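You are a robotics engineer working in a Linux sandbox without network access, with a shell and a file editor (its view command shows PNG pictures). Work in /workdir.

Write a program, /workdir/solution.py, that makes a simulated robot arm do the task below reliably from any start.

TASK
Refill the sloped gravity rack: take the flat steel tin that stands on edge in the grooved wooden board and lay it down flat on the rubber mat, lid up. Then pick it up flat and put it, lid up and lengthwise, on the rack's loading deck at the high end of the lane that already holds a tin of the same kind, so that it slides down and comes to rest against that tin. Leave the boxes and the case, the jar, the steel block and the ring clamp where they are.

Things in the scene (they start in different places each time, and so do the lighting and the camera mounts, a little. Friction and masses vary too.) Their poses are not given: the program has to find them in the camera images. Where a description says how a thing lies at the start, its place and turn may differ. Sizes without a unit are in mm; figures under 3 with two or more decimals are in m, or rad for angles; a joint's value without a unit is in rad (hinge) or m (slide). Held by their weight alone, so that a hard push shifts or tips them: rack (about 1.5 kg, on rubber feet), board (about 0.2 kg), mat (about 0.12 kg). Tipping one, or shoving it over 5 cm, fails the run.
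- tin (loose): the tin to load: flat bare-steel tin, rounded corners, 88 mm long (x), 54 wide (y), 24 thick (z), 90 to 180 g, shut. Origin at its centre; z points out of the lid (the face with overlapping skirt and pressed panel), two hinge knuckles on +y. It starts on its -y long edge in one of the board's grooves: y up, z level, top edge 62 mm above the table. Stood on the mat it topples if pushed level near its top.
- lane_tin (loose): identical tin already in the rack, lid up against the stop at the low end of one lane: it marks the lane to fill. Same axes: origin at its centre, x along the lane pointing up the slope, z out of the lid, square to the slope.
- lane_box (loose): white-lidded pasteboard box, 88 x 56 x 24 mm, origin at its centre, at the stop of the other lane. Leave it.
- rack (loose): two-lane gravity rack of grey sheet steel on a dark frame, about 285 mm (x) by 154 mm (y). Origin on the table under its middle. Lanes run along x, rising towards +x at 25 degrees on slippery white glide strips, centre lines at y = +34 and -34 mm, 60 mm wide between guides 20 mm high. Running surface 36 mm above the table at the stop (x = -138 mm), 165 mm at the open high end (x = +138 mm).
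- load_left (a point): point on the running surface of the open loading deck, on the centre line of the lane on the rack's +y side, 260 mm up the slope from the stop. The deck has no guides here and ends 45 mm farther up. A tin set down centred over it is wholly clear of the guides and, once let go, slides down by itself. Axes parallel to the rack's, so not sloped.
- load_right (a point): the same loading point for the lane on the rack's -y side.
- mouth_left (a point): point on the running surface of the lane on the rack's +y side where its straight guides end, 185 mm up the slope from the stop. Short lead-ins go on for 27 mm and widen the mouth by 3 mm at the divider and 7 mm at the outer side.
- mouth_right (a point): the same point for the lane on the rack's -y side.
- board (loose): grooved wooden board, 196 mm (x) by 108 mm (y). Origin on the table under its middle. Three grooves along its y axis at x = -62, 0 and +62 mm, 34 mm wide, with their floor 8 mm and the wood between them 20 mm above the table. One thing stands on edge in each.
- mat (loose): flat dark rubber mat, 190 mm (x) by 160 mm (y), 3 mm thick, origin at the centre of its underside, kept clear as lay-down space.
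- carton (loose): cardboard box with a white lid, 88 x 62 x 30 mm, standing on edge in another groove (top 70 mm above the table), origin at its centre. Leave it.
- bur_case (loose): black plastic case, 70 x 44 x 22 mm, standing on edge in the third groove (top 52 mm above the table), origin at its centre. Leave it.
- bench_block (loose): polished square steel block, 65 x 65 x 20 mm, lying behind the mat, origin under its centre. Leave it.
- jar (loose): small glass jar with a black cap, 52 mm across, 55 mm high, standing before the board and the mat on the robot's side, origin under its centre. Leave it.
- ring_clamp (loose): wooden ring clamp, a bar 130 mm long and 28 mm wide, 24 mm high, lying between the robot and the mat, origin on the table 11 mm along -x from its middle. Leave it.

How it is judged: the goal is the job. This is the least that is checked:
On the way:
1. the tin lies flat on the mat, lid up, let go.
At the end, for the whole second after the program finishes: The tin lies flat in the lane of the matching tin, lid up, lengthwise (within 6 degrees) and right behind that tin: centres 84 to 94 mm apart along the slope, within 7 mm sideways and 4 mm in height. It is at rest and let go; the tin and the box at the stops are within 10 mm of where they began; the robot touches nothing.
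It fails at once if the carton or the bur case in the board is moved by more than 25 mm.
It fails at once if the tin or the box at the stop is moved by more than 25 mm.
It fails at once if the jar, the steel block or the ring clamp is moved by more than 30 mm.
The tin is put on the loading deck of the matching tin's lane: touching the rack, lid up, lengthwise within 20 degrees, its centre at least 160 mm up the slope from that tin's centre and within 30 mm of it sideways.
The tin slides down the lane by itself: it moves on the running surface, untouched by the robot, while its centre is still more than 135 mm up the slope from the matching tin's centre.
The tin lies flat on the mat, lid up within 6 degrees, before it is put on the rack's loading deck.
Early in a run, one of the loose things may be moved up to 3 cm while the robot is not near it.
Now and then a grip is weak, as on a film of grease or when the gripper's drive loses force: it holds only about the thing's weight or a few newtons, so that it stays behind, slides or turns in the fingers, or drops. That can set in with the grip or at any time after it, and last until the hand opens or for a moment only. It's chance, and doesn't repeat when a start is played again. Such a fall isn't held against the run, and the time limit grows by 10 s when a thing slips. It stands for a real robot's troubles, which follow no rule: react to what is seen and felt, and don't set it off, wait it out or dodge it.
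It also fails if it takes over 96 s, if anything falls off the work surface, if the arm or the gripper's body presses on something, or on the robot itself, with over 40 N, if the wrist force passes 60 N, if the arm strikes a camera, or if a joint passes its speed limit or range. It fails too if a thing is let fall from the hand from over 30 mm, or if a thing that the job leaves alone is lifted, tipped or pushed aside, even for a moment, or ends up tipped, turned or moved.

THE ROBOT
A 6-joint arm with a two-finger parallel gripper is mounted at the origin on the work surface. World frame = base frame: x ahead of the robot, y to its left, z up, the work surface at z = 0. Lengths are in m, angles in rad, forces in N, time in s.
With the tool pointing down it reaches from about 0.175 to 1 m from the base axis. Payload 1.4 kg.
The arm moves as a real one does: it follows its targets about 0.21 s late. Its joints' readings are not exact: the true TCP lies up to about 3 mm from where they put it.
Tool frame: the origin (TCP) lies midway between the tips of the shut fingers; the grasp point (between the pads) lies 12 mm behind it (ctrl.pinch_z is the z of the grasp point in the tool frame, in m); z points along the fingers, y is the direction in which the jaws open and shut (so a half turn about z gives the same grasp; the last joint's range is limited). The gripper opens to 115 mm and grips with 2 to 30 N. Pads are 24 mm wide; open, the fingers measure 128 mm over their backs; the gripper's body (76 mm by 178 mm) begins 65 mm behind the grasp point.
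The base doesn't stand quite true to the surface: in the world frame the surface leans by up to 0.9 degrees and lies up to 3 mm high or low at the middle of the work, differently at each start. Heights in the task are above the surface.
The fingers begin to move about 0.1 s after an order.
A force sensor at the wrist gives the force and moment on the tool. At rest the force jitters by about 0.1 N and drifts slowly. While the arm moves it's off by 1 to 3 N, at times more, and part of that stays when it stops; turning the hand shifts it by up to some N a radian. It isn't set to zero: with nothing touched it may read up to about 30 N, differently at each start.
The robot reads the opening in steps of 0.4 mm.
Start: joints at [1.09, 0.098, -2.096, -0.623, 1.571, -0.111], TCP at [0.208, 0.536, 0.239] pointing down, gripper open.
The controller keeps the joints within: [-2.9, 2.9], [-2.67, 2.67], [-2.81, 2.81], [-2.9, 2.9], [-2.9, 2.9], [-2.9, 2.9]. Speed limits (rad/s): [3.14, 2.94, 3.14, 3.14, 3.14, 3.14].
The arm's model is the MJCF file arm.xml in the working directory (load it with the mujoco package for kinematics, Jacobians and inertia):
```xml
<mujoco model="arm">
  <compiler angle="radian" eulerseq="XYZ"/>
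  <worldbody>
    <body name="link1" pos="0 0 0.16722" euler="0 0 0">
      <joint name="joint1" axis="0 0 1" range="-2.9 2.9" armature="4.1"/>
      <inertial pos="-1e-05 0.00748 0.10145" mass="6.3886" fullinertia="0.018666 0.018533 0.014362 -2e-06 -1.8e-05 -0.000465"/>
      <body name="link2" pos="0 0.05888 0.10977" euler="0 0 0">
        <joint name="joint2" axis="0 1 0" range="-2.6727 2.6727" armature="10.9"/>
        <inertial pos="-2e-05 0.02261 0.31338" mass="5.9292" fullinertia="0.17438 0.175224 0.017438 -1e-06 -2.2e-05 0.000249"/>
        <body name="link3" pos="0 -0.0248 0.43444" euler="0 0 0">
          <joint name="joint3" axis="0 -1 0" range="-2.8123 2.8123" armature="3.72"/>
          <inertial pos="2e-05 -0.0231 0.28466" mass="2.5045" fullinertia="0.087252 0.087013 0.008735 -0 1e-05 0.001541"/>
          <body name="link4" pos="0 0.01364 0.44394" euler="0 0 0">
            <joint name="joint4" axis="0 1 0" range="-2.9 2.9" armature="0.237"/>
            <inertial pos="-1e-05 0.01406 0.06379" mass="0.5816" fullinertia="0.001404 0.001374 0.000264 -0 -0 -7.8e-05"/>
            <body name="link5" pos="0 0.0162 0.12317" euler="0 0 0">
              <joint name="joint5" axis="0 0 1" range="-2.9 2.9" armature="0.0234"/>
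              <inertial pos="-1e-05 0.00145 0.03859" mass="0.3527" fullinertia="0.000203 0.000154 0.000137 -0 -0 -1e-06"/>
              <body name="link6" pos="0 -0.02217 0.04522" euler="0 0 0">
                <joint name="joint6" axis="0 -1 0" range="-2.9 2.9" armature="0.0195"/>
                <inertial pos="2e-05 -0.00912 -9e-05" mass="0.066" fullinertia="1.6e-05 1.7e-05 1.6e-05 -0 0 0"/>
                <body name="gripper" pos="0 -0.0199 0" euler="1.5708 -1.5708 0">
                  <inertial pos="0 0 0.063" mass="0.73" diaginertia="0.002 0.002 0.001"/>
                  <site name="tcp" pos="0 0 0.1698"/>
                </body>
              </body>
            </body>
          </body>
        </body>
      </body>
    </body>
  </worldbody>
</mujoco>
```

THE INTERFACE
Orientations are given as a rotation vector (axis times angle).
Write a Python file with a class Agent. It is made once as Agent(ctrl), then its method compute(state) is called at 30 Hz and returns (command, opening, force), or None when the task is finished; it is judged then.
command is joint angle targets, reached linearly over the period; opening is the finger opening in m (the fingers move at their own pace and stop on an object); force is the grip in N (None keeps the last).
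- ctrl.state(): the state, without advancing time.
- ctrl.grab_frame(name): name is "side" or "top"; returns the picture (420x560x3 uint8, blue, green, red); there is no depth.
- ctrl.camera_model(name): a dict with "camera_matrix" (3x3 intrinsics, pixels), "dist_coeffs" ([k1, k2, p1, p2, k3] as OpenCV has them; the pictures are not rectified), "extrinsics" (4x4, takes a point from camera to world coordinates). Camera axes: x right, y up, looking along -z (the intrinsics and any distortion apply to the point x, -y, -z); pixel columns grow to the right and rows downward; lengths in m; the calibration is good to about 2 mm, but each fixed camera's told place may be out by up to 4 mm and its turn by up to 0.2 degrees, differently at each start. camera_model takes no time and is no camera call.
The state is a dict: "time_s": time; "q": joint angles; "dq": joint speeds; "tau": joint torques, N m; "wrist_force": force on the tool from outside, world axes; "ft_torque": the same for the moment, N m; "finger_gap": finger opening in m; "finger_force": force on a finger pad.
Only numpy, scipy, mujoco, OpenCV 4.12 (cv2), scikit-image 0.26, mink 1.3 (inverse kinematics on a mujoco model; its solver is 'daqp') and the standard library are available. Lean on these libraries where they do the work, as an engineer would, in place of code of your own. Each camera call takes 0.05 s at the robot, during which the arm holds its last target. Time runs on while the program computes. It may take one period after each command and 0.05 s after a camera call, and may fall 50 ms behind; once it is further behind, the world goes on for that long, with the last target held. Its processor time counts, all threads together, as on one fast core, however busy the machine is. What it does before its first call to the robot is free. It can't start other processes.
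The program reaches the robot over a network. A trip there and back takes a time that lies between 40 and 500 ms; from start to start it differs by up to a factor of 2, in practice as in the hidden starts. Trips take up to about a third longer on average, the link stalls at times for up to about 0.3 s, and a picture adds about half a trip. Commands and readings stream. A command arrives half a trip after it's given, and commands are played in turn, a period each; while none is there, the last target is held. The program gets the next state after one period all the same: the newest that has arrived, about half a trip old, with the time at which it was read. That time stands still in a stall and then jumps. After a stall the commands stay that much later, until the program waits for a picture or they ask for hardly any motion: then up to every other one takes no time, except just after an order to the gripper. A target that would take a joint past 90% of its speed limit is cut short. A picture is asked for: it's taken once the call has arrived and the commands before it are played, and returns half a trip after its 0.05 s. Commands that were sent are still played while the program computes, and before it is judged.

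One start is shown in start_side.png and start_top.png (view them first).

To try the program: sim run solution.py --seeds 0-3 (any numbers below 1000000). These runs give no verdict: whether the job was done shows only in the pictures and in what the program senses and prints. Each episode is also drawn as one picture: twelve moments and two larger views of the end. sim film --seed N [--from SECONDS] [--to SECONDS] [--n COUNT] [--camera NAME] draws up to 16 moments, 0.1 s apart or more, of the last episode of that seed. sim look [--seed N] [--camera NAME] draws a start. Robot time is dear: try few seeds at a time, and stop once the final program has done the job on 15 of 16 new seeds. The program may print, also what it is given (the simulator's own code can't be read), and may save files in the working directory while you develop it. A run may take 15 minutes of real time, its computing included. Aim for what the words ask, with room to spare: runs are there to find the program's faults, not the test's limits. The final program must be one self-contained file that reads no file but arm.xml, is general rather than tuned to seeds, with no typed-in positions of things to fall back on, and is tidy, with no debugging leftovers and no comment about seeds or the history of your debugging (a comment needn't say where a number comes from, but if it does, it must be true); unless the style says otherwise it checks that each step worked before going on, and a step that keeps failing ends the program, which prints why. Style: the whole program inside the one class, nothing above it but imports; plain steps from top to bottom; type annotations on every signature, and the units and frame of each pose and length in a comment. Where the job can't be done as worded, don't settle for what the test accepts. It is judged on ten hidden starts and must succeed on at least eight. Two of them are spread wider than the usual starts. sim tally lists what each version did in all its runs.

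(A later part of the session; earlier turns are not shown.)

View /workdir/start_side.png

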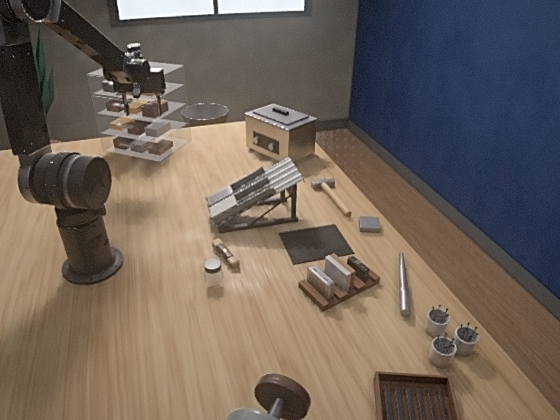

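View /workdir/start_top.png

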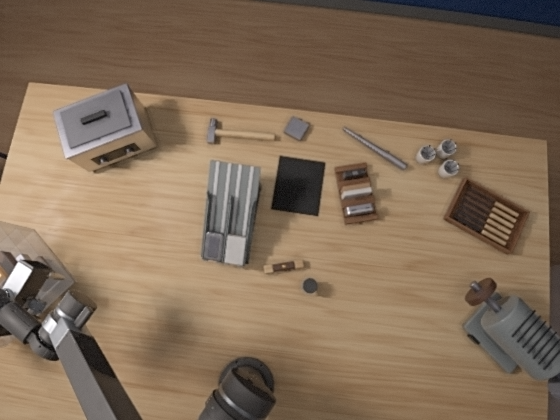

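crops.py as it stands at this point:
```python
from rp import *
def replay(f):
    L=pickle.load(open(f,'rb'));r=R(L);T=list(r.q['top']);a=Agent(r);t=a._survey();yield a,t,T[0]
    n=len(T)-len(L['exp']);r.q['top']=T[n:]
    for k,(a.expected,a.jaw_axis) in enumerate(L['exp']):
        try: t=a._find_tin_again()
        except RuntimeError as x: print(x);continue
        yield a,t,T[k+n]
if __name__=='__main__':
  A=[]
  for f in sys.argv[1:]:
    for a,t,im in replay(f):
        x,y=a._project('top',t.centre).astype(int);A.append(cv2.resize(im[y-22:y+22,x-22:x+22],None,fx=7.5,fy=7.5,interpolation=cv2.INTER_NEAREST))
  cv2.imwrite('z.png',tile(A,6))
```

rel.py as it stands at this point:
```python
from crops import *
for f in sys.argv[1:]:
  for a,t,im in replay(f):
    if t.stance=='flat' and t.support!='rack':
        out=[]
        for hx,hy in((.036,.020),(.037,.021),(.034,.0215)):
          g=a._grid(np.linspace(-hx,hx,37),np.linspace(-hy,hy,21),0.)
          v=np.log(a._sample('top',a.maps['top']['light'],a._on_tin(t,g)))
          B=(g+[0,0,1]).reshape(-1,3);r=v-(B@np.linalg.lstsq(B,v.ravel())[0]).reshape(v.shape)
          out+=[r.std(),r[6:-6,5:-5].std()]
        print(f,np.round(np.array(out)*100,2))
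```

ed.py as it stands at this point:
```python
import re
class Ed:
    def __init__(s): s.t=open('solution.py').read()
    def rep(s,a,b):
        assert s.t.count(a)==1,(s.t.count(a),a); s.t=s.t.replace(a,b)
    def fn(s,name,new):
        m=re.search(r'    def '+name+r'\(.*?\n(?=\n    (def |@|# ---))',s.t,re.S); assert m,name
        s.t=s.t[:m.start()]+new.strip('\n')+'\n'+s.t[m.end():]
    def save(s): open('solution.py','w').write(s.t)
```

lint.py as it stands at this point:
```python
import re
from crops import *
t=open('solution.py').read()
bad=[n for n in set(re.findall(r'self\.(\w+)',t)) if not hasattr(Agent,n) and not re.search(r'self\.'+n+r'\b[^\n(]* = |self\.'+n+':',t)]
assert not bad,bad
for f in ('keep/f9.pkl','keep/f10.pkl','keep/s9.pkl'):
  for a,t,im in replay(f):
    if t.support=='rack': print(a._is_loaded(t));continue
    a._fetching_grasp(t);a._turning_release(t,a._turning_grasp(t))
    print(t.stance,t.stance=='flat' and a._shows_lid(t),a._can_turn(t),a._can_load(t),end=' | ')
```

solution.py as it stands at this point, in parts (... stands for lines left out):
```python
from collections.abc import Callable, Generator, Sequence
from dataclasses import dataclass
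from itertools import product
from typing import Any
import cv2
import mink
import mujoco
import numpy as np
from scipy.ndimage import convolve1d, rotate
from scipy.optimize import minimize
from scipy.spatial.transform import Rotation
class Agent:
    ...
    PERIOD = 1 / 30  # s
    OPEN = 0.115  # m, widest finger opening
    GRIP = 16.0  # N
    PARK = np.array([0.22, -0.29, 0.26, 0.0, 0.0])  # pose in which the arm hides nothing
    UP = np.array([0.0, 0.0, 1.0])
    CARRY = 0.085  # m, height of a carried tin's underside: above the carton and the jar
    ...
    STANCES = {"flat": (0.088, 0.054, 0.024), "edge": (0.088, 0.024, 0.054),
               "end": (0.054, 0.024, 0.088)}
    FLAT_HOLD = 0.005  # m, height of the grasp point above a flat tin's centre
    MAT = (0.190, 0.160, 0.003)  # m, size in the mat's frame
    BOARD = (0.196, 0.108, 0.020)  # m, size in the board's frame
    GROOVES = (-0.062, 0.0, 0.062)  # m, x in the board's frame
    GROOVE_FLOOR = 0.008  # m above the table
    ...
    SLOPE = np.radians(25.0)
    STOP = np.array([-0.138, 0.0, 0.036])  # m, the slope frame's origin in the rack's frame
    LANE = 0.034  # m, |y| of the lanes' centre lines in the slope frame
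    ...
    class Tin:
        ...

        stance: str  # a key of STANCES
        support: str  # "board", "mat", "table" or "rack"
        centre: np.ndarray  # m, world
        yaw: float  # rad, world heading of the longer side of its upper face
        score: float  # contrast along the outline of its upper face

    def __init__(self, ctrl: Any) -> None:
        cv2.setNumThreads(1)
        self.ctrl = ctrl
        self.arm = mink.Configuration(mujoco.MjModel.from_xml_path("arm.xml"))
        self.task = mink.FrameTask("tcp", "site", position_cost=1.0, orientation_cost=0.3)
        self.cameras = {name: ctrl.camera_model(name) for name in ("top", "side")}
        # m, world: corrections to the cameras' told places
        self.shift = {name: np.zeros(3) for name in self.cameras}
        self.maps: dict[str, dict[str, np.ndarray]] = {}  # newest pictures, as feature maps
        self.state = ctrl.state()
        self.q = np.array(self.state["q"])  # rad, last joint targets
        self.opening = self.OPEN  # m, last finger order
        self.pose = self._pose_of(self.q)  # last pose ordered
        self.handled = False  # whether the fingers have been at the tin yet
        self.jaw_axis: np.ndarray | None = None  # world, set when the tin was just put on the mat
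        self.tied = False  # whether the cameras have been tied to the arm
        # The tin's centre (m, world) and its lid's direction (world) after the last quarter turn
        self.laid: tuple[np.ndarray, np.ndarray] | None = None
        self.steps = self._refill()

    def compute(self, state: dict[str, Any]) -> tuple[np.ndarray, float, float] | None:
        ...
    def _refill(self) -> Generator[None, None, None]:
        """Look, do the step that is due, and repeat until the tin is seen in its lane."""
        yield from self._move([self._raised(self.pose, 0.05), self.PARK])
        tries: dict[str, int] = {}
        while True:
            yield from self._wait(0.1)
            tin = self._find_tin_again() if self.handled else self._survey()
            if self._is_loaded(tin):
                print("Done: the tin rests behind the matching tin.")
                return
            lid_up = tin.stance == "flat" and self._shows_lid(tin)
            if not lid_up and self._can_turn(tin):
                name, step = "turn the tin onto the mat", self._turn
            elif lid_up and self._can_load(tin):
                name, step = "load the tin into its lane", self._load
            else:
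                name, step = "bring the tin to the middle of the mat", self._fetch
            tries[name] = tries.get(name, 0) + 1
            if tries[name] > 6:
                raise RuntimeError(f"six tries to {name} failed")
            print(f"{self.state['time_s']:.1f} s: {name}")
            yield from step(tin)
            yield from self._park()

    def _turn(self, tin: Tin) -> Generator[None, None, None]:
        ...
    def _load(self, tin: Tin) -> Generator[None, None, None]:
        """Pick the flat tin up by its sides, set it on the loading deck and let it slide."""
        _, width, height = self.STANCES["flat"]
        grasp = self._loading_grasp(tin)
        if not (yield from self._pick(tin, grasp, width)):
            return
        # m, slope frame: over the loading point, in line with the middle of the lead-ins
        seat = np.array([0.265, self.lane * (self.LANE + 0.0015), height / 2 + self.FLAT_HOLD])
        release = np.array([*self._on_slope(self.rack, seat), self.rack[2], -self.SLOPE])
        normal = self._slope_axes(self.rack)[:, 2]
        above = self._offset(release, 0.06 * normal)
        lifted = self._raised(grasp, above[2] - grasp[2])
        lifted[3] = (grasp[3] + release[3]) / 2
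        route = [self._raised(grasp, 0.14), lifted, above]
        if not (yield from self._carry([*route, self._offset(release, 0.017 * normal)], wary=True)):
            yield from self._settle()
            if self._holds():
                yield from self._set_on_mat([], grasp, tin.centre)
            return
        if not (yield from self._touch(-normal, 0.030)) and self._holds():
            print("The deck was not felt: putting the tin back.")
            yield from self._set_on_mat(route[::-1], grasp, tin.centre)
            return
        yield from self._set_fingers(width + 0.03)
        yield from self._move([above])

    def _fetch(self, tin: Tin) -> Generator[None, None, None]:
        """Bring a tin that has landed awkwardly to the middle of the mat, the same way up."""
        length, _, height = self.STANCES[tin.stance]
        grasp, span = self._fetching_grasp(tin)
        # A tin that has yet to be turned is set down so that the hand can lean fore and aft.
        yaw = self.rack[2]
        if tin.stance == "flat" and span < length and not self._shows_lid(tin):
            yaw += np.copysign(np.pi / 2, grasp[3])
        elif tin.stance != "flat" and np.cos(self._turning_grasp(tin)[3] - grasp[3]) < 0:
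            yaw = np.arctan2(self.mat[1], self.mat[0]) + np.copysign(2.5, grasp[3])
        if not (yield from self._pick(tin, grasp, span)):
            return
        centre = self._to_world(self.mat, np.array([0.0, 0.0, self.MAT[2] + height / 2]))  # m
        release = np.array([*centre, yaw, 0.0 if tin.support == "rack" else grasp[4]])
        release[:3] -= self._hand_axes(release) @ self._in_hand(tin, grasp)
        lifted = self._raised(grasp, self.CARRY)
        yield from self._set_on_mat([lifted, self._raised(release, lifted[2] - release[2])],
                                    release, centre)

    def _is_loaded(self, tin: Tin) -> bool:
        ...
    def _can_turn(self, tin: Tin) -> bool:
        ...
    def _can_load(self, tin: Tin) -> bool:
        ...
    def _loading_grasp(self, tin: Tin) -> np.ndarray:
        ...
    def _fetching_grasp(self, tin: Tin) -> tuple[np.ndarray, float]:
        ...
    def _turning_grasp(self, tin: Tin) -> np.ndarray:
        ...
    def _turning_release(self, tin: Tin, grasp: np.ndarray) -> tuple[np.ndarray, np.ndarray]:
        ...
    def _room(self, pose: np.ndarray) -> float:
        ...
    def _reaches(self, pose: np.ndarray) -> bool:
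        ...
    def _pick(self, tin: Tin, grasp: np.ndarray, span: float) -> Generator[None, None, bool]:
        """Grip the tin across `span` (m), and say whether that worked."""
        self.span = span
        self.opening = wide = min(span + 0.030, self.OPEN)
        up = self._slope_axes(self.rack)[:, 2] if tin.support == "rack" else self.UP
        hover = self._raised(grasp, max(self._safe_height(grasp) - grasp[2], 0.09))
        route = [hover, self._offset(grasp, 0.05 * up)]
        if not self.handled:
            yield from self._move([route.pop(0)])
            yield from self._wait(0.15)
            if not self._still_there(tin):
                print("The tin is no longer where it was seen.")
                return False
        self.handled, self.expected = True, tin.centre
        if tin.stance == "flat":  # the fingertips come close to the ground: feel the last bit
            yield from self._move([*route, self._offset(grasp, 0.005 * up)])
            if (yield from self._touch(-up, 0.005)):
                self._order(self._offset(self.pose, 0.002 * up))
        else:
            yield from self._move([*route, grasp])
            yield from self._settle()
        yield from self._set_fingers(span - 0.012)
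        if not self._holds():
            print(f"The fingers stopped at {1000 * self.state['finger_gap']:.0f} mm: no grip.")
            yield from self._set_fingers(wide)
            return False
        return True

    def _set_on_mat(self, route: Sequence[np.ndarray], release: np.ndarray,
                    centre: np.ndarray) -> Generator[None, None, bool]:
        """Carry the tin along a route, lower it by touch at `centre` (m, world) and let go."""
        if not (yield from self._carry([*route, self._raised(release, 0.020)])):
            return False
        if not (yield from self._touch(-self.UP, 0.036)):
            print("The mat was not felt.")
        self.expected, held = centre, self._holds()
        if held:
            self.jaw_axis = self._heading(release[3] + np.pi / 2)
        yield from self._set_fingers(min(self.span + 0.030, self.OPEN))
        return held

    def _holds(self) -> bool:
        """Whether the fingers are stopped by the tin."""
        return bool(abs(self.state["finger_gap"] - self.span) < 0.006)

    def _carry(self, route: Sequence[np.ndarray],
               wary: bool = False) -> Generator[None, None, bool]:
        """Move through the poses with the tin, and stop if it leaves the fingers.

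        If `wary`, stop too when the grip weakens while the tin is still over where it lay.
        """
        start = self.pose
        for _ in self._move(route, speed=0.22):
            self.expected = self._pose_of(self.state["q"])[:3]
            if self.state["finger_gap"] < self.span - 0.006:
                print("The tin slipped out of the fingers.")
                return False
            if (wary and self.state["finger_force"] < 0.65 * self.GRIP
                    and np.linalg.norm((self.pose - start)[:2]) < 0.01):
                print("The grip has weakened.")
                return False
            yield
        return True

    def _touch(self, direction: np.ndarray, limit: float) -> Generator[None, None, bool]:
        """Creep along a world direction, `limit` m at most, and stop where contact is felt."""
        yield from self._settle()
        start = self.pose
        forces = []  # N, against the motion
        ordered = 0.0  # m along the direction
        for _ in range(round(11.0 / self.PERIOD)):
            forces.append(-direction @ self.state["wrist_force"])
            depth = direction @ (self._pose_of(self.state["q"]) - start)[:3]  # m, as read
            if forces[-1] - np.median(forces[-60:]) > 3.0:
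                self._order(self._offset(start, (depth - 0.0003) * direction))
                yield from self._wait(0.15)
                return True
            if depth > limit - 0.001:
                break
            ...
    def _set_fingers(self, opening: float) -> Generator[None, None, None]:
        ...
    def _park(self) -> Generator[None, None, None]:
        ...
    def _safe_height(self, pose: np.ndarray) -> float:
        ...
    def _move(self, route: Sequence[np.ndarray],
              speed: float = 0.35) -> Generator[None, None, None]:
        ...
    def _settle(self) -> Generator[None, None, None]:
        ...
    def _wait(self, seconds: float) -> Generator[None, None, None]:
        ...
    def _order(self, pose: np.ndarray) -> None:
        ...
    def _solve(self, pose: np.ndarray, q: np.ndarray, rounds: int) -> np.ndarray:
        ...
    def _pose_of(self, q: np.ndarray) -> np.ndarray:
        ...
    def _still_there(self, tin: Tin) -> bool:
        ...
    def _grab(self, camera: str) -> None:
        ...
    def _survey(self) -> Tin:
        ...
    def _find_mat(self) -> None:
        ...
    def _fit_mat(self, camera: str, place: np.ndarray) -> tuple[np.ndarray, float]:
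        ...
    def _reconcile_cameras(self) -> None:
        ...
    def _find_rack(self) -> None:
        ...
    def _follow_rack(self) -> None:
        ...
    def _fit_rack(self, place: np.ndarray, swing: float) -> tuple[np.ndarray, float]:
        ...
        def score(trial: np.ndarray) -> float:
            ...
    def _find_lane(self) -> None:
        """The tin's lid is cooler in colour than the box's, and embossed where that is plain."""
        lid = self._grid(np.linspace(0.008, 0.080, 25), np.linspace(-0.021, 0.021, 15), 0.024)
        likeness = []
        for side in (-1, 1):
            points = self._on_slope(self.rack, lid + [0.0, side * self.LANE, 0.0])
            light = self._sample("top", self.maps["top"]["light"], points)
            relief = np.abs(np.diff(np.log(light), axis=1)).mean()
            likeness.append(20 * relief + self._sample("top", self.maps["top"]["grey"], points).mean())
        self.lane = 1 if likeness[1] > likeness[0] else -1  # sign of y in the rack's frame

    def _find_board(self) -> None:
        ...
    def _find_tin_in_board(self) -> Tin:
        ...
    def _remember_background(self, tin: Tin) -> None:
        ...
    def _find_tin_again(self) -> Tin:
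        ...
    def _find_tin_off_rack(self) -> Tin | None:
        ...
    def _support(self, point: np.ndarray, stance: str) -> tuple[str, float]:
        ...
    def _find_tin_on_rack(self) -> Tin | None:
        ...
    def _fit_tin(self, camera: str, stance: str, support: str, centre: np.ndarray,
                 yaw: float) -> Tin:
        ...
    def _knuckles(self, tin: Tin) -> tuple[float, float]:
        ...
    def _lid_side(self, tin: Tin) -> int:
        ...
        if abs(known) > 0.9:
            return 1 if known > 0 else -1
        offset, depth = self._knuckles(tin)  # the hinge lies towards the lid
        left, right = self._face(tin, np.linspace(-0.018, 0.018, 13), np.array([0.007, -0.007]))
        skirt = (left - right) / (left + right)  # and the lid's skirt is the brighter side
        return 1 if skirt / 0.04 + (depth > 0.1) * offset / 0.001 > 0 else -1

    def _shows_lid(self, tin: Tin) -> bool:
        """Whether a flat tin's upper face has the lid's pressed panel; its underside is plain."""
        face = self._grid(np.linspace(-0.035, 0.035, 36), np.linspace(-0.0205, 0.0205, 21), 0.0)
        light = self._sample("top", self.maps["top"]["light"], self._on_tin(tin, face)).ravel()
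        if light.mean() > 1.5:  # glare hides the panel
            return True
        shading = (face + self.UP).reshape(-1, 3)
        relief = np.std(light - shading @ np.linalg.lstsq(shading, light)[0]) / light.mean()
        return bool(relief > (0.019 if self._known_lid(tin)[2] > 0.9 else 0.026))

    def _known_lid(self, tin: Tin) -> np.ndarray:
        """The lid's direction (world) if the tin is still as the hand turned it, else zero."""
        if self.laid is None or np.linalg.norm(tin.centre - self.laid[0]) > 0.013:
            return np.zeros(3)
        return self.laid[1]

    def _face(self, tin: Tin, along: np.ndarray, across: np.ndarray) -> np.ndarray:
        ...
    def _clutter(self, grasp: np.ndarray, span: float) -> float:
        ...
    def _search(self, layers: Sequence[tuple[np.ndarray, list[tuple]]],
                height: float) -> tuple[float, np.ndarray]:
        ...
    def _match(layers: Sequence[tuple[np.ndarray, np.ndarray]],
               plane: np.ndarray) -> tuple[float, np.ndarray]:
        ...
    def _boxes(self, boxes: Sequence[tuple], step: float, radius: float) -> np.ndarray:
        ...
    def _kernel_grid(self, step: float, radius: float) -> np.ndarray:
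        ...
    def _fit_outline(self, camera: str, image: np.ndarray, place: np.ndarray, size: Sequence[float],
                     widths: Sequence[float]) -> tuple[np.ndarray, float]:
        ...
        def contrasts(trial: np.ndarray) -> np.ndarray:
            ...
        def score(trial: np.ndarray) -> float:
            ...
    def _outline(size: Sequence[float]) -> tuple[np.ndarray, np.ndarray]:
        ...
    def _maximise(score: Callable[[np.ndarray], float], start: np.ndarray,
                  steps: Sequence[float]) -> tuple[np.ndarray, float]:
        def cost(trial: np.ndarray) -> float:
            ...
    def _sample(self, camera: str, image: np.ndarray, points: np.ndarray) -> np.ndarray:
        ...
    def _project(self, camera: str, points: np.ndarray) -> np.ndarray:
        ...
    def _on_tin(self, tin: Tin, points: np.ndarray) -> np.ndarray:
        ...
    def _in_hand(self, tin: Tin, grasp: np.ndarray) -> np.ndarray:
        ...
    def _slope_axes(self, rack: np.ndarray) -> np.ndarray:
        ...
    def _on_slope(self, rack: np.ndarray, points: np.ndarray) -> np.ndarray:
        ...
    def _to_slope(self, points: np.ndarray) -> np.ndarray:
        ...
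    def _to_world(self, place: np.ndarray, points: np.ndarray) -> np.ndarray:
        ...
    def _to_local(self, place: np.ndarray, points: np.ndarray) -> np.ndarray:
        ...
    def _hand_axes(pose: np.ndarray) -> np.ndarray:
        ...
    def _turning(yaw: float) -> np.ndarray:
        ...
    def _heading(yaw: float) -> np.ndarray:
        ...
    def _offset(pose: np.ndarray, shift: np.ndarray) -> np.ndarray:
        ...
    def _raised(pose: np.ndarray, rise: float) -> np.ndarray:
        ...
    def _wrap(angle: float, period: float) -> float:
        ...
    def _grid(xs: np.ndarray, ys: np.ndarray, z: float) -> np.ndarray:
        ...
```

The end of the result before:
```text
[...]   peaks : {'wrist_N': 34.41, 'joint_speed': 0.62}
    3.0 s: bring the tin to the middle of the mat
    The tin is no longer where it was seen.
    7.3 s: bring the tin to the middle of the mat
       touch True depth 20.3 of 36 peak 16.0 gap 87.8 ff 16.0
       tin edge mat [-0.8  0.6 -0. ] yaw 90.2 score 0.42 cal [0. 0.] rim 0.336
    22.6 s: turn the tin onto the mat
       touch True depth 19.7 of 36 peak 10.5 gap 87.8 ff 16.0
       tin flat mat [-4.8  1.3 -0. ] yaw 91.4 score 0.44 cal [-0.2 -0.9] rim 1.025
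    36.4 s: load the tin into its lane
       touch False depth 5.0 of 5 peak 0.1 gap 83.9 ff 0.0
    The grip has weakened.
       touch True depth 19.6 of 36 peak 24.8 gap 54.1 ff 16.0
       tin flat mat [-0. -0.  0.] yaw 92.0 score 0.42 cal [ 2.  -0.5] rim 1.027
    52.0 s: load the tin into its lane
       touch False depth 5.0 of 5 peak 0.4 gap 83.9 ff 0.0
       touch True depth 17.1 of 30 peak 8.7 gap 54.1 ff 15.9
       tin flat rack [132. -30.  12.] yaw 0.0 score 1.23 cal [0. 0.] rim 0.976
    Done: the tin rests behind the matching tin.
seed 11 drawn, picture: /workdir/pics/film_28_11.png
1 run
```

```bash
cd /workdir; cp log/s11.pkl keep/d11.pkl; cat > rel.py <<'E'
from crops import *
for f in sys.argv[1:]:
  for a,t,im in replay(f):
    if t.stance=='flat' and t.support!='rack':
        g=a._grid(np.linspace(-.036,.036,37),np.linspace(-.021,.021,22),0.)
        v=np.log(a._sample('top',a.maps['top']['light'],a._on_tin(t,g)))
        out=[]
        for sg in (1.5,2.5):
            r=v-cv2.GaussianBlur(v,(0,0),sg);ring=(abs(g[...,0])>.027)|(abs(g[...,1])>.012)
            out+=[r[ring].std(),r[~ring].std()]
        print(f,np.round(np.array(out)*100,2))
E
python rel.py keep/*.pkl
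```

```text
keep/d0.pkl [0.65 0.42 0.82 0.51]
keep/d0.pkl [0.71 0.39 0.86 0.49]
keep/d0.pkl [0.68 0.38 0.81 0.45]
keep/d0.pkl [0.75 0.52 1.1  0.79]
keep/d0.pkl [3.28 1.07 5.54 2.05]
keep/d1.pkl [0.72 0.51 0.9  0.65]
keep/d1.pkl [0.6  0.46 0.87 0.65]
keep/d1.pkl [2.38 0.89 3.44 1.41]
keep/d11.pkl [2.94 1.03 3.86 1.62]
keep/d11.pkl [3.39 0.91 4.56 1.44]
keep/d2.pkl [4.93 1.51 7.16 2.44]
keep/d2.pkl [4.94 1.5  7.05 2.48]
keep/d2.pkl [4.92 1.59 6.84 2.56]
keep/d4.pkl [2.84 1.21 4.87 2.23]
keep/d4.pkl [3.14 1.5  5.04 2.56]
keep/d4.pkl [2.87 1.18 4.89 2.19]
keep/f10.pkl [0.76 0.67 1.02 0.89]
keep/f10.pkl [3.19 1.14 5.12 2.06]
keep/f9.pkl [0.79 0.49 1.12 0.78]
keep/f9.pkl [2.71 0.9  3.47 1.19]
keep/s3.pkl [3.21 1.22 4.82 1.98]
keep/s6.pkl [2.16 0.98 3.17 1.54]
keep/s7.pkl [3.   1.1  4.93 1.97]
keep/s8.pkl [2.86 0.72 4.47 1.33]
keep/s9.pkl [2.89 0.94 3.9  1.39]
keep/s9.pkl [2.75 1.04 3.68 1.54]
keep/s9.pkl [2.78 0.64 3.63 0.9 ]
```

```bash
cd /workdir; python - <<'E'
from ed import Ed
e=Ed()
e.fn('_shows_lid','''
    def _shows_lid(self, tin: Tin) -> bool:
        """Whether a flat tin shows the border of the lid's pressed panel; its underside is plain."""
        # m, from the middle of the upper face
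        face = self._grid(np.linspace(-0.036, 0.036, 37), np.linspace(-0.021, 0.021, 22), 0.0)
        border = (np.abs(face[..., :2]) > [0.027, 0.012]).any(axis=-1)
        light = self._sample("top", self.maps["top"]["light"], self._on_tin(tin, face))
        if light.mean() > 1.5:  # glare hides the panel, so nothing speaks against the lid
            return True
        relief = (light / cv2.GaussianBlur(light, (0, 0), 1.5))[border].std()
        return bool(relief > (0.0105 if self._known_lid(tin)[2] > 0.9 else 0.014))
''')
e.fn('_carry','''
    def _carry(self, route: Sequence[np.ndarray],
               wary: bool = False) -> Generator[None, None, bool]:
        """Move through the poses with the tin, and stop if it leaves the fingers.

        A grip that is felt to fail before the tin is off the ground is given up. If `wary`, a
        failing grip also stops the move for as long as the tin is over where it lay.
        """
        for _ in self._move(route, speed=0.22):
            self.expected = self._pose_of(self.state["q"])[:3]
            if self.state["finger_gap"] < self.span - 0.006:
                print("The tin slipped out of the fingers.")
                return False
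            weak = self.state["finger_force"] < 0.65 * self.GRIP
            moved = (self.pose - self.grasp)[:3]  # m, world
            if weak and np.linalg.norm(moved) < 0.006:
                print("The grip is weak: letting go.")
                yield from self._move([self.grasp])
                yield from self._let_go()
                return False
            if weak and wary and np.linalg.norm(moved[:2]) < 0.01:
                print("The grip has weakened: not carrying the tin on.")
                return False
            yield
        return True

    def _let_go(self) -> Generator[None, None, None]:
        yield from self._set_fingers(min(self.span + self.SLACK, self.OPEN))
''')
e.rep("yield from self._set_fingers(min(self.span + 0.030, self.OPEN))","yield from self._let_go()")
e.rep("yield from self._set_fingers(width + 0.03)","yield from self._let_go()")
e.rep("yield from self._set_fingers(wide)","yield from self._let_go()")
e.rep("self.opening = wide = min(span + 0.030, self.OPEN)","self.opening = min(span + self.SLACK, self.OPEN)")
e.rep("    GRIP = ","    SLACK = 0.030  # m, by which the open fingers are wider than the tin\n    GRIP = ")
e.rep("        yield from self._set_fingers(span - 0.012)\n","        self.grasp = self.pose\n        yield from self._set_fingers(span - 0.012)\n")
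e.rep('''    def __init__(self, ctrl: Any)''','''    mat: np.ndarray  # place
    mat_score: float  # contrast along the mat's outline when nothing hides it
    rack: np.ndarray  # place
    board: np.ndarray  # place
    lane: int  # sign of y, in the rack's frame, of the lane to fill
    background: np.ndarray  # lightness in the last top picture with the tin off the rack
    background_rack: np.ndarray  # the rack's place in that picture
    other_steel: np.ndarray  # mask of the steel other than the tin in that picture
    expected: np.ndarray  # m, world: where the tin's centre should be
    grasp: np.ndarray  # pose in which the tin was last gripped
    span: float  # m, the tin's width between the jaws

    def __init__(self, ctrl: Any)''')
e.rep("  # sign of y in the rack's frame\n","\n")
e.save()
E
python lint.py; awk 'length>100{print FILENAME": "FNR": "$0}' solution.py; sed -n 60,480p solution.py
```

```text
edge False True False | flat False True True | edge False True True | flat True True True | True
edge False True False | flat False True True | edge False True True | flat True True True | True
edge False True False | edge False True False | flat True True True | flat True True True | edge False True True | flat True True True | solution.py: 230:             grasp = np.array([*(tin.centre + rise * self.UP), self._wrap(tin.yaw + turn, np.pi), lean])
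solution.py: 276:                                      (-0.065, -0.10, -0.135))))  # m, tool axes, from the grasp point
solution.py: 583:             likeness.append(20 * relief + self._sample("top", self.maps["top"]["grey"], points).mean())
solution.py: 716:         """Where the two dark hinge knuckles lie across the upper face (m), and how dark they are."""
solution.py: 734:         """Whether a flat tin shows the border of the lid's pressed panel; its underside is plain."""
    rack: np.ndarray  # place
    board: np.ndarray  # place
    lane: int  # sign of y, in the rack's frame, of the lane to fill
    background: np.ndarray  # lightness in the last top picture with the tin off the rack
    background_rack: np.ndarray  # the rack's place in that picture
    other_steel: np.ndarray  # mask of the steel other than the tin in that picture
    expected: np.ndarray  # m, world: where the tin's centre should be
    grasp: np.ndarray  # pose in which the tin was last gripped
    span: float  # m, the tin's width between the jaws

    def __init__(self, ctrl: Any) -> None:
        cv2.setNumThreads(1)
        self.ctrl = ctrl
        self.arm = mink.Configuration(mujoco.MjModel.from_xml_path("arm.xml"))
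        self.task = mink.FrameTask("tcp", "site", position_cost=1.0, orientation_cost=0.3)
        self.cameras = {name: ctrl.camera_model(name) for name in ("top", "side")}
        # m, world: corrections to the cameras' told places
        self.shift = {name: np.zeros(3) for name in self.cameras}
        self.maps: dict[str, dict[str, np.ndarray]] = {}  # newest pictures, as feature maps
        self.state = ctrl.state()
        self.q = np.array(self.state["q"])  # rad, last joint targets
        self.opening = self.OPEN  # m, last finger order
        self.pose = self._pose_of(self.q)  # last pose ordered
        self.handled = False  # whether the fingers have been at the tin yet
        self.jaw_axis: np.ndarray | None = None  # world, set when the tin was just put on the mat
        self.tied = False  # whether the cameras have been tied to the arm
        # The tin's centre (m, world) and its lid's direction (world) after the last quarter turn
        self.laid: tuple[np.ndarray, np.ndarray] | None = None
        self.steps = self._refill()

    def compute(self, state: dict[str, Any]) -> tuple[np.ndarray, float, float] | None:
        self.state = state
        try:
            next(self.steps)
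        except StopIteration:
            return None
        except RuntimeError as reason:
            print(f"Gave up: {reason}.")
            return None
        return self.q.copy(), self.opening, self.GRIP

    # ------------------------------------------------------------------ the job

    def _refill(self) -> Generator[None, None, None]:
        """Look, do the step that is due, and repeat until the tin is seen in its lane."""
        yield from self._move([self._raised(self.pose, 0.05), self.PARK])
        tries: dict[str, int] = {}
        while True:
            yield from self._wait(0.1)
            tin = self._find_tin_again() if self.handled else self._survey()
            if self._is_loaded(tin):
                print("Done: the tin rests behind the matching tin.")
                return
            lid_up = tin.stance == "flat" and self._shows_lid(tin)
            if not lid_up and self._can_turn(tin):
                name, step = "turn the tin onto the mat", self._turn
            elif lid_up and self._can_load(tin):
                name, step = "load the tin into its lane", self._load
            else:
                name, step = "bring the tin to the middle of the mat", self._fetch
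            tries[name] = tries.get(name, 0) + 1
            if tries[name] > 6:
                raise RuntimeError(f"six tries to {name} failed")
            print(f"{self.state['time_s']:.1f} s: {name}")
            yield from step(tin)
            yield from self._park()

    def _turn(self, tin: Tin) -> Generator[None, None, None]:
        """Grip the tin by its ends, roll it a quarter turn and set it on the mat."""
        length, _, height = self.STANCES[tin.stance]
        grasp = self._turning_grasp(tin)
        if not (yield from self._pick(tin, grasp, length)):
            return
        release, centre = self._turning_release(tin, grasp)
        lifted = self._raised(grasp, self.CARRY + height / 2 - tin.centre[2])
        route = [lifted]
        if tin.support == "board":  # leave along the groove, not over the carton and the case
            along = self._heading(tin.yaw)
            reach = np.clip(along @ (release - grasp)[:3], -0.10, 0.10)  # m
            route.append(self._offset(lifted, reach * along))
        above = self._raised(release, lifted[2] - release[2])
        above[4] = (grasp[4] + release[4]) / 2
        route += [above, self._raised(release, 0.055)]
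        if (yield from self._set_on_mat(route, release, centre)):
            self.laid = centre, self._heading(release[3]) if tin.stance == "flat" else self.UP

    def _load(self, tin: Tin) -> Generator[None, None, None]:
        """Pick the flat tin up by its sides, set it on the loading deck and let it slide."""
        _, width, height = self.STANCES["flat"]
        grasp = self._loading_grasp(tin)
        if not (yield from self._pick(tin, grasp, width)):
            return
        # m, slope frame: over the loading point, in line with the middle of the lead-ins
        seat = np.array([0.265, self.lane * (self.LANE + 0.0015), height / 2 + self.FLAT_HOLD])
        release = np.array([*self._on_slope(self.rack, seat), self.rack[2], -self.SLOPE])
        normal = self._slope_axes(self.rack)[:, 2]
        above = self._offset(release, 0.06 * normal)
        lifted = self._raised(grasp, above[2] - grasp[2])
        lifted[3] = (grasp[3] + release[3]) / 2
        route = [self._raised(grasp, 0.14), lifted, above]
        if not (yield from self._carry([*route, self._offset(release, 0.017 * normal)], wary=True)):
            yield from self._settle()
            if self._holds():
                yield from self._set_on_mat([], grasp, tin.centre)
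            return
        if not (yield from self._touch(-normal, 0.030)) and self._holds():
            print("The deck was not felt: putting the tin back.")
            yield from self._set_on_mat(route[::-1], grasp, tin.centre)
            return
        yield from self._let_go()
        yield from self._move([above])

    def _fetch(self, tin: Tin) -> Generator[None, None, None]:
        """Bring a tin that has landed awkwardly to the middle of the mat, the same way up."""
        length, _, height = self.STANCES[tin.stance]
        grasp, span = self._fetching_grasp(tin)
        # A tin that has yet to be turned is set down so that the hand can lean fore and aft.
        yaw = self.rack[2]
        if tin.stance == "flat" and span < length and not self._shows_lid(tin):
            yaw += np.copysign(np.pi / 2, grasp[3])
        elif tin.stance != "flat" and np.cos(self._turning_grasp(tin)[3] - grasp[3]) < 0:
            yaw = np.arctan2(self.mat[1], self.mat[0]) + np.copysign(2.5, grasp[3])
        if not (yield from self._pick(tin, grasp, span)):
            return
        centre = self._to_world(self.mat, np.array([0.0, 0.0, self.MAT[2] + height / 2]))  # m
        release = np.array([*centre, yaw, 0.0 if tin.support == "rack" else grasp[4]])
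        release[:3] -= self._hand_axes(release) @ self._in_hand(tin, grasp)
        lifted = self._raised(grasp, self.CARRY)
        yield from self._set_on_mat([lifted, self._raised(release, lifted[2] - release[2])],
                                    release, centre)

    def _is_loaded(self, tin: Tin) -> bool:
        """Whether the tin lies in the matching lane, one tin's length up from the other tin."""
        along, across, _ = self._to_slope(tin.centre)  # m, slope frame
        return bool(tin.support == "rack" and abs(across - self.lane * self.LANE) < 0.012
                    and abs(along - 1.5 * self.STANCES["flat"][0]) < 0.012)

    # ------------------------------------------------------------------ planning

    def _can_turn(self, tin: Tin) -> bool:
        """Whether the leaning hand has room and reach for the tin where it is."""
        grasp = self._turning_grasp(tin)
        if tin.stance == "flat" and (tin.support != "mat" or abs(grasp[3] - self.rack[2]) > 0.6):
            return False
        return self._room(grasp) > 0.005 and self._reaches(grasp)

    def _can_load(self, tin: Tin) -> bool:
        """Whether the tin lies free on the mat and the cameras have been tied to the arm."""
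        return tin.support == "mat" and self.tied and self._room(self._loading_grasp(tin)) > 0.005

    def _loading_grasp(self, tin: Tin) -> np.ndarray:
        """The pose in which to grip a flat tin's long sides from above."""
        yaw = self.rack[2] + self._wrap(tin.yaw - self.rack[2], np.pi)
        return self._raised(np.array([*tin.centre, yaw, 0.0]), self.FLAT_HOLD)

    def _fetching_grasp(self, tin: Tin) -> tuple[np.ndarray, float]:
        """The least cramped pose in which to grip a stray tin, and the width (m) gripped."""
        length, breadth, height = self.STANCES[tin.stance]
        if tin.support == "rack":
            yaw = self._loading_grasp(tin)[3]
            if self._to_slope(tin.centre)[0] < 0.21 or abs(yaw - self.rack[2]) > 0.6:
                raise RuntimeError("the tin is stuck on the rack where the fingers can't grip it")
            point = tin.centre + self._slope_axes(self.rack) @ [0.012, 0.0, self.FLAT_HOLD]  # m
            return np.array([*point, yaw, -self.SLOPE]), breadth
        ways = [(np.pi / 2, length)]
        if tin.stance == "flat" and tin.support != "board":
            ways.append((0.0, breadth))
        costs, plans = [], []
        for (turn, span), lean in product(ways, np.radians([0, 25, -25])):
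            rise = max(height / 2 - 0.014, self.FLAT_HOLD + 0.008 * abs(lean))  # m above the centre
            grasp = np.array([*(tin.centre + rise * self.UP), self._wrap(tin.yaw + turn, np.pi), lean])
            if self._room(grasp) > 0.005 and self._reaches(grasp):
                costs.append(self._clutter(grasp, span) + span + 0.2 * abs(lean))
                plans.append((grasp, span))
        if not plans:
            raise RuntimeError("the tin has landed where the hand can't get at it")
        return plans[int(np.argmin(costs))]

    def _turning_grasp(self, tin: Tin) -> np.ndarray:
        """The pose in which to grip the tin's ends, leaning to the face that is to come on top.

        Of the two leans of a quarter turn, the steep one is always the positive one, which
        keeps the wrist and the bracket on the gripper's side off the table.
        """
        if tin.stance == "flat":
            yaw = self._wrap(tin.yaw + np.pi / 2, np.pi)
            lean, ahead, rise = np.radians(60), 0.012, 0.009  # m from the tin's centre
        else:
            yaw = self._wrap(tin.yaw - self._lid_side(tin) * np.pi / 2, 2 * np.pi)
            lean, ahead, rise = np.radians(-30), -0.006, self.STANCES[tin.stance][2] / 2 - 0.014
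        bearing = np.arctan2(tin.centre[1], tin.centre[0])
        point = tin.centre + ahead * self._heading(yaw) + rise * self.UP
        return np.array([*point, bearing + self._wrap(yaw - bearing, 2 * np.pi), lean])

    def _turning_release(self, tin: Tin, grasp: np.ndarray) -> tuple[np.ndarray, np.ndarray]:
        """The pose that ends the quarter turn on the mat, and the tin's centre there (m, world)."""
        roll = -np.copysign(np.pi / 2, grasp[4])
        z = self.MAT[2] + self.STANCES[tin.stance][1] / 2  # m
        # A tin that is being stood up is set askew, so that the last joint reaches the next grasp.
        swings = (-75, -60, 60, 75) if tin.stance == "flat" else (0, -15, 15, -30, 30, -45, 45)
        costs, plans = [], []
        for swing, dx, dy in product(np.radians(swings), (-0.025, 0.0, 0.025),
                                     np.linspace(-0.018, 0.018, 5)):  # dx, dy: m, mat's frame
            centre = self._to_world(self.mat, np.array([dx, dy, z]))
            release = np.array([*centre, self.rack[2] + swing, grasp[4] + roll])
            release[:3] -= self._hand_axes(release) @ self._in_hand(tin, grasp)
            costs.append(abs(swing) + 4 * abs(dy) + dx - 100 * min(self._room(release), 0.025))
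            plans.append((release, centre))
        for index in np.argsort(costs):
            if self._room(plans[index][0]) > 0.005 and self._reaches(plans[index][0]):
                return plans[index]
        raise RuntimeError("there is no room by the mat to turn the tin over")

    def _room(self, pose: np.ndarray) -> float:
        """Level distance (m) from the gripper's body to the rack and, if it is low, the board."""
        body = np.array(list(product((-0.038, 0.0, 0.038), np.linspace(-0.089, 0.089, 7),
                                     (-0.065, -0.10, -0.135))))  # m, tool axes, from the grasp point
        points = pose[:3] + body @ self._hand_axes(pose).T
        obstacles = [(self.rack, (0.145, 0.079))]  # place and half sizes (m)
        if abs(pose[4]) > np.radians(35):
            obstacles.append((self.board, (0.098, 0.056)))
        return float(min((np.abs(self._to_local(place, points)[:, :2]) - half).max(axis=1).min()
                         for place, half in obstacles))

    def _reaches(self, pose: np.ndarray) -> bool:
        """Whether the arm can take this pose, elbow up, off its limits and clear of its base."""
        bearing = np.arctan2(pose[1], pose[0])
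        guess = [bearing, 0.6, -2.0, -1.0 + pose[4] * np.cos(pose[3] - bearing), np.pi / 2,
                 np.clip(bearing - pose[3], -2.8, 2.8)]
        q = self._solve(pose, np.array(guess), 12)
        wrist = self.arm.data.body("link4").xpos  # m, world
        return bool(np.linalg.norm(self.task.compute_error(self.arm)) < 1e-3 and abs(q[5]) < 2.8
                    and np.hypot(wrist[0], wrist[1]) > 0.155)

    # ------------------------------------------------------------------ handling

    def _pick(self, tin: Tin, grasp: np.ndarray, span: float) -> Generator[None, None, bool]:
        """Grip the tin across `span` (m), and say whether that worked."""
        self.span = span
        self.opening = min(span + self.SLACK, self.OPEN)
        up = self._slope_axes(self.rack)[:, 2] if tin.support == "rack" else self.UP
        hover = self._raised(grasp, max(self._safe_height(grasp) - grasp[2], 0.09))
        route = [hover, self._offset(grasp, 0.05 * up)]
        if not self.handled:
            yield from self._move([route.pop(0)])
            yield from self._wait(0.15)
            if not self._still_there(tin):
                print("The tin is no longer where it was seen.")
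                return False
        self.handled, self.expected = True, tin.centre
        if tin.stance == "flat":  # the fingertips come close to the ground: feel the last bit
            yield from self._move([*route, self._offset(grasp, 0.005 * up)])
            if (yield from self._touch(-up, 0.005)):
                self._order(self._offset(self.pose, 0.002 * up))
        else:
            yield from self._move([*route, grasp])
            yield from self._settle()
        self.grasp = self.pose
        yield from self._set_fingers(span - 0.012)
        if not self._holds():
            print(f"The fingers stopped at {1000 * self.state['finger_gap']:.0f} mm: no grip.")
            yield from self._let_go()
            return False
        return True

    def _set_on_mat(self, route: Sequence[np.ndarray], release: np.ndarray,
                    centre: np.ndarray) -> Generator[None, None, bool]:
        """Carry the tin along a route, lower it by touch at `centre` (m, world) and let go."""
        if not (yield from self._carry([*route, self._raised(release, 0.020)])):
            return False
        if not (yield from self._touch(-self.UP, 0.036)):
            print("The mat was not felt.")
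        self.expected, held = centre, self._holds()
        if held:
            self.jaw_axis = self._heading(release[3] + np.pi / 2)
        yield from self._let_go()
        return held

    def _holds(self) -> bool:
        """Whether the fingers are stopped by the tin."""
        return bool(abs(self.state["finger_gap"] - self.span) < 0.006)

    def _carry(self, route: Sequence[np.ndarray],
               wary: bool = False) -> Generator[None, None, bool]:
        """Move through the poses with the tin, and stop if it leaves the fingers.

        A grip that is felt to fail before the tin is off the ground is given up. If `wary`, a
        failing grip also stops the move for as long as the tin is over where it lay.
        """
        for _ in self._move(route, speed=0.22):
            self.expected = self._pose_of(self.state["q"])[:3]
            if self.state["finger_gap"] < self.span - 0.006:
                print("The tin slipped out of the fingers.")
                return False
            weak = self.state["finger_force"] < 0.65 * self.GRIP
            moved = (self.pose - self.grasp)[:3]  # m, world
            if weak and np.linalg.norm(moved) < 0.006:
                print("The grip is weak: letting go.")
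                yield from self._move([self.grasp])
                yield from self._let_go()
                return False
            if weak and wary and np.linalg.norm(moved[:2]) < 0.01:
                print("The grip has weakened: not carrying the tin on.")
                return False
            yield
        return True

    def _let_go(self) -> Generator[None, None, None]:
        yield from self._set_fingers(min(self.span + self.SLACK, self.OPEN))

    def _touch(self, direction: np.ndarray, limit: float) -> Generator[None, None, bool]:
        """Creep along a world direction, `limit` m at most, and stop where contact is felt."""
        yield from self._settle()
        start = self.pose
        forces = []  # N, against the motion
        ordered = 0.0  # m along the direction
        for _ in range(round(11.0 / self.PERIOD)):
            forces.append(-direction @ self.state["wrist_force"])
            depth = direction @ (self._pose_of(self.state["q"]) - start)[:3]  # m, as read
            if forces[-1] - np.median(forces[-60:]) > 3.0:
                self._order(self._offset(start, (depth - 0.0003) * direction))
                yield from self._wait(0.15)
                return True
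            if depth > limit - 0.001:
                break
            # The order never leads the readings by much, however late they come.
            ordered = min(ordered + 0.007 * self.PERIOD, max(depth + 0.0028, ordered), limit)
            self._order(self._offset(start, ordered * direction))
            yield
        return False

    def _set_fingers(self, opening: float) -> Generator[None, None, None]:
        """Order an opening (m) and wait until the fingers have moved and stopped."""
        self.opening = opening
        first = last = self.state["finger_gap"]
        since = self.state["time_s"]
        for _ in range(round(2.5 / self.PERIOD)):
            yield
            if abs(self.state["finger_gap"] - last) > 0.0006:
                last, since = self.state["finger_gap"], self.state["time_s"]
            elif last != first and self.state["time_s"] - since > 0.15:
                return

    def _park(self) -> Generator[None, None, None]:
        """Rise, straighten the hand and leave the cameras' view."""
        clear = self._raised(self.pose, 0.06)
        high = self._raised(clear, max(self._safe_height(clear) - clear[2], 0.0))
        high[4] /= 2
        yield from self._move([clear, high, self.PARK])

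    def _safe_height(self, pose: np.ndarray) -> float:
        """Height (m) of the grasp point for travel between this pose and the parking pose."""
        beside_rack = self._to_local(self.rack, pose[:3])[1]  # m, y in the rack's frame
        return float(np.interp(beside_rack, [-0.30, -0.14], [0.19, 0.25]))

    # ------------------------------------------------------------------ motion

    def _move(self, route: Sequence[np.ndarray],
              speed: float = 0.35) -> Generator[None, None, None]:
        """Move through the poses in straight lines with rounded corners; speed in m/s."""
        poses = np.array([self.pose, *route])
        legs = np.diff(poses, axis=0)
        spans = np.maximum(np.linalg.norm(legs[:, :3], axis=1) / speed,
                           np.linalg.norm(legs[:, 3:], axis=1) / 1.3)  # s, turning at 1.3 rad/s
        spans[-1] = max(spans[-1], 0.45)  # a short last leg is a slow approach
        knots = np.concatenate([[0.0], np.cumsum(spans + 1e-6)])
        window = np.hanning(15)
        times = np.arange(-6, knots[-1] / self.PERIOD + 7) * self.PERIOD
        path = np.column_stack([np.interp(times, knots, column) for column in poses.T])
        for pose in convolve1d(path, window / window.sum(), axis=0, mode="nearest"):
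            before = self.q
            self._order(pose)
            ticks = int(np.abs(self.q - before).max() / (2.2 * self.PERIOD)) + 1  # 2.2 rad/s
            for self.q in np.linspace(before, self.q, ticks + 1)[1:]:
                yield

    def _settle(self) -> Generator[None, None, None]:
        """Wait until the readings show the arm at rest at its target."""
        for _ in range(round(2.0 / self.PERIOD)):
            if (np.abs(self.state["q"] - self.q).max() < 0.004
                    and np.abs(self.state["dq"]).max() < 0.012):
                return
            yield

    def _wait(self, seconds: float) -> Generator[None, None, None]:
        for _ in range(round(seconds / self.PERIOD)):
            yield

    def _order(self, pose: np.ndarray) -> None:
        self.pose, self.q = pose, self._solve(pose, self.q, 3)

    def _solve(self, pose: np.ndarray, q: np.ndarray, rounds: int) -> np.ndarray:
        """Joint angles for a pose, starting from q."""
        axes = self._hand_axes(pose)
        tcp = pose[:3] - self.ctrl.pinch_z * axes[:, 2]  # m, world
        self.task.set_target(
            mink.SE3.from_rotation_and_translation(mink.SO3.from_matrix(axes), tcp))
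        self.arm.update(q)
        for _ in range(rounds):
            self.arm.integrate_inplace(mink.solve_ik(self.arm, [self.task], 1.0, "daqp", 1e-5), 1.0)
        return self.arm.q.copy()

    def _pose_of(self, q: np.ndarray) -> np.ndarray:
        """The pose that these joint angles give."""
        self.arm.update(np.asarray(q))
        tool = self.arm.get_transform_frame_to_world("tcp", "site").as_matrix()[:3]
        yaw = np.arctan2(tool[0, 1], -tool[1, 1])
        lean = np.arctan2(-tool[2, 0], -tool[2, 2])
        return np.array([*(tool[:, 3] + self.ctrl.pinch_z * tool[:, 2]), yaw, lean])

    # ------------------------------------------------------------------ seeing the scene

    def _still_there(self, tin: Tin) -> bool:
        """From above the tin, check that it has not been moved, and follow the mat and the rack."""
        seen = self._fit_tin("side", tin.stance, tin.support, tin.centre, tin.yaw)
        self._grab("top")
        self._follow_rack()
        mat, score = self._fit_mat("top", self.mat)
        if score > 0.8 * self.mat_score:  # otherwise the arm hides part of it
            self.mat = mat
        self._grab("side")
```

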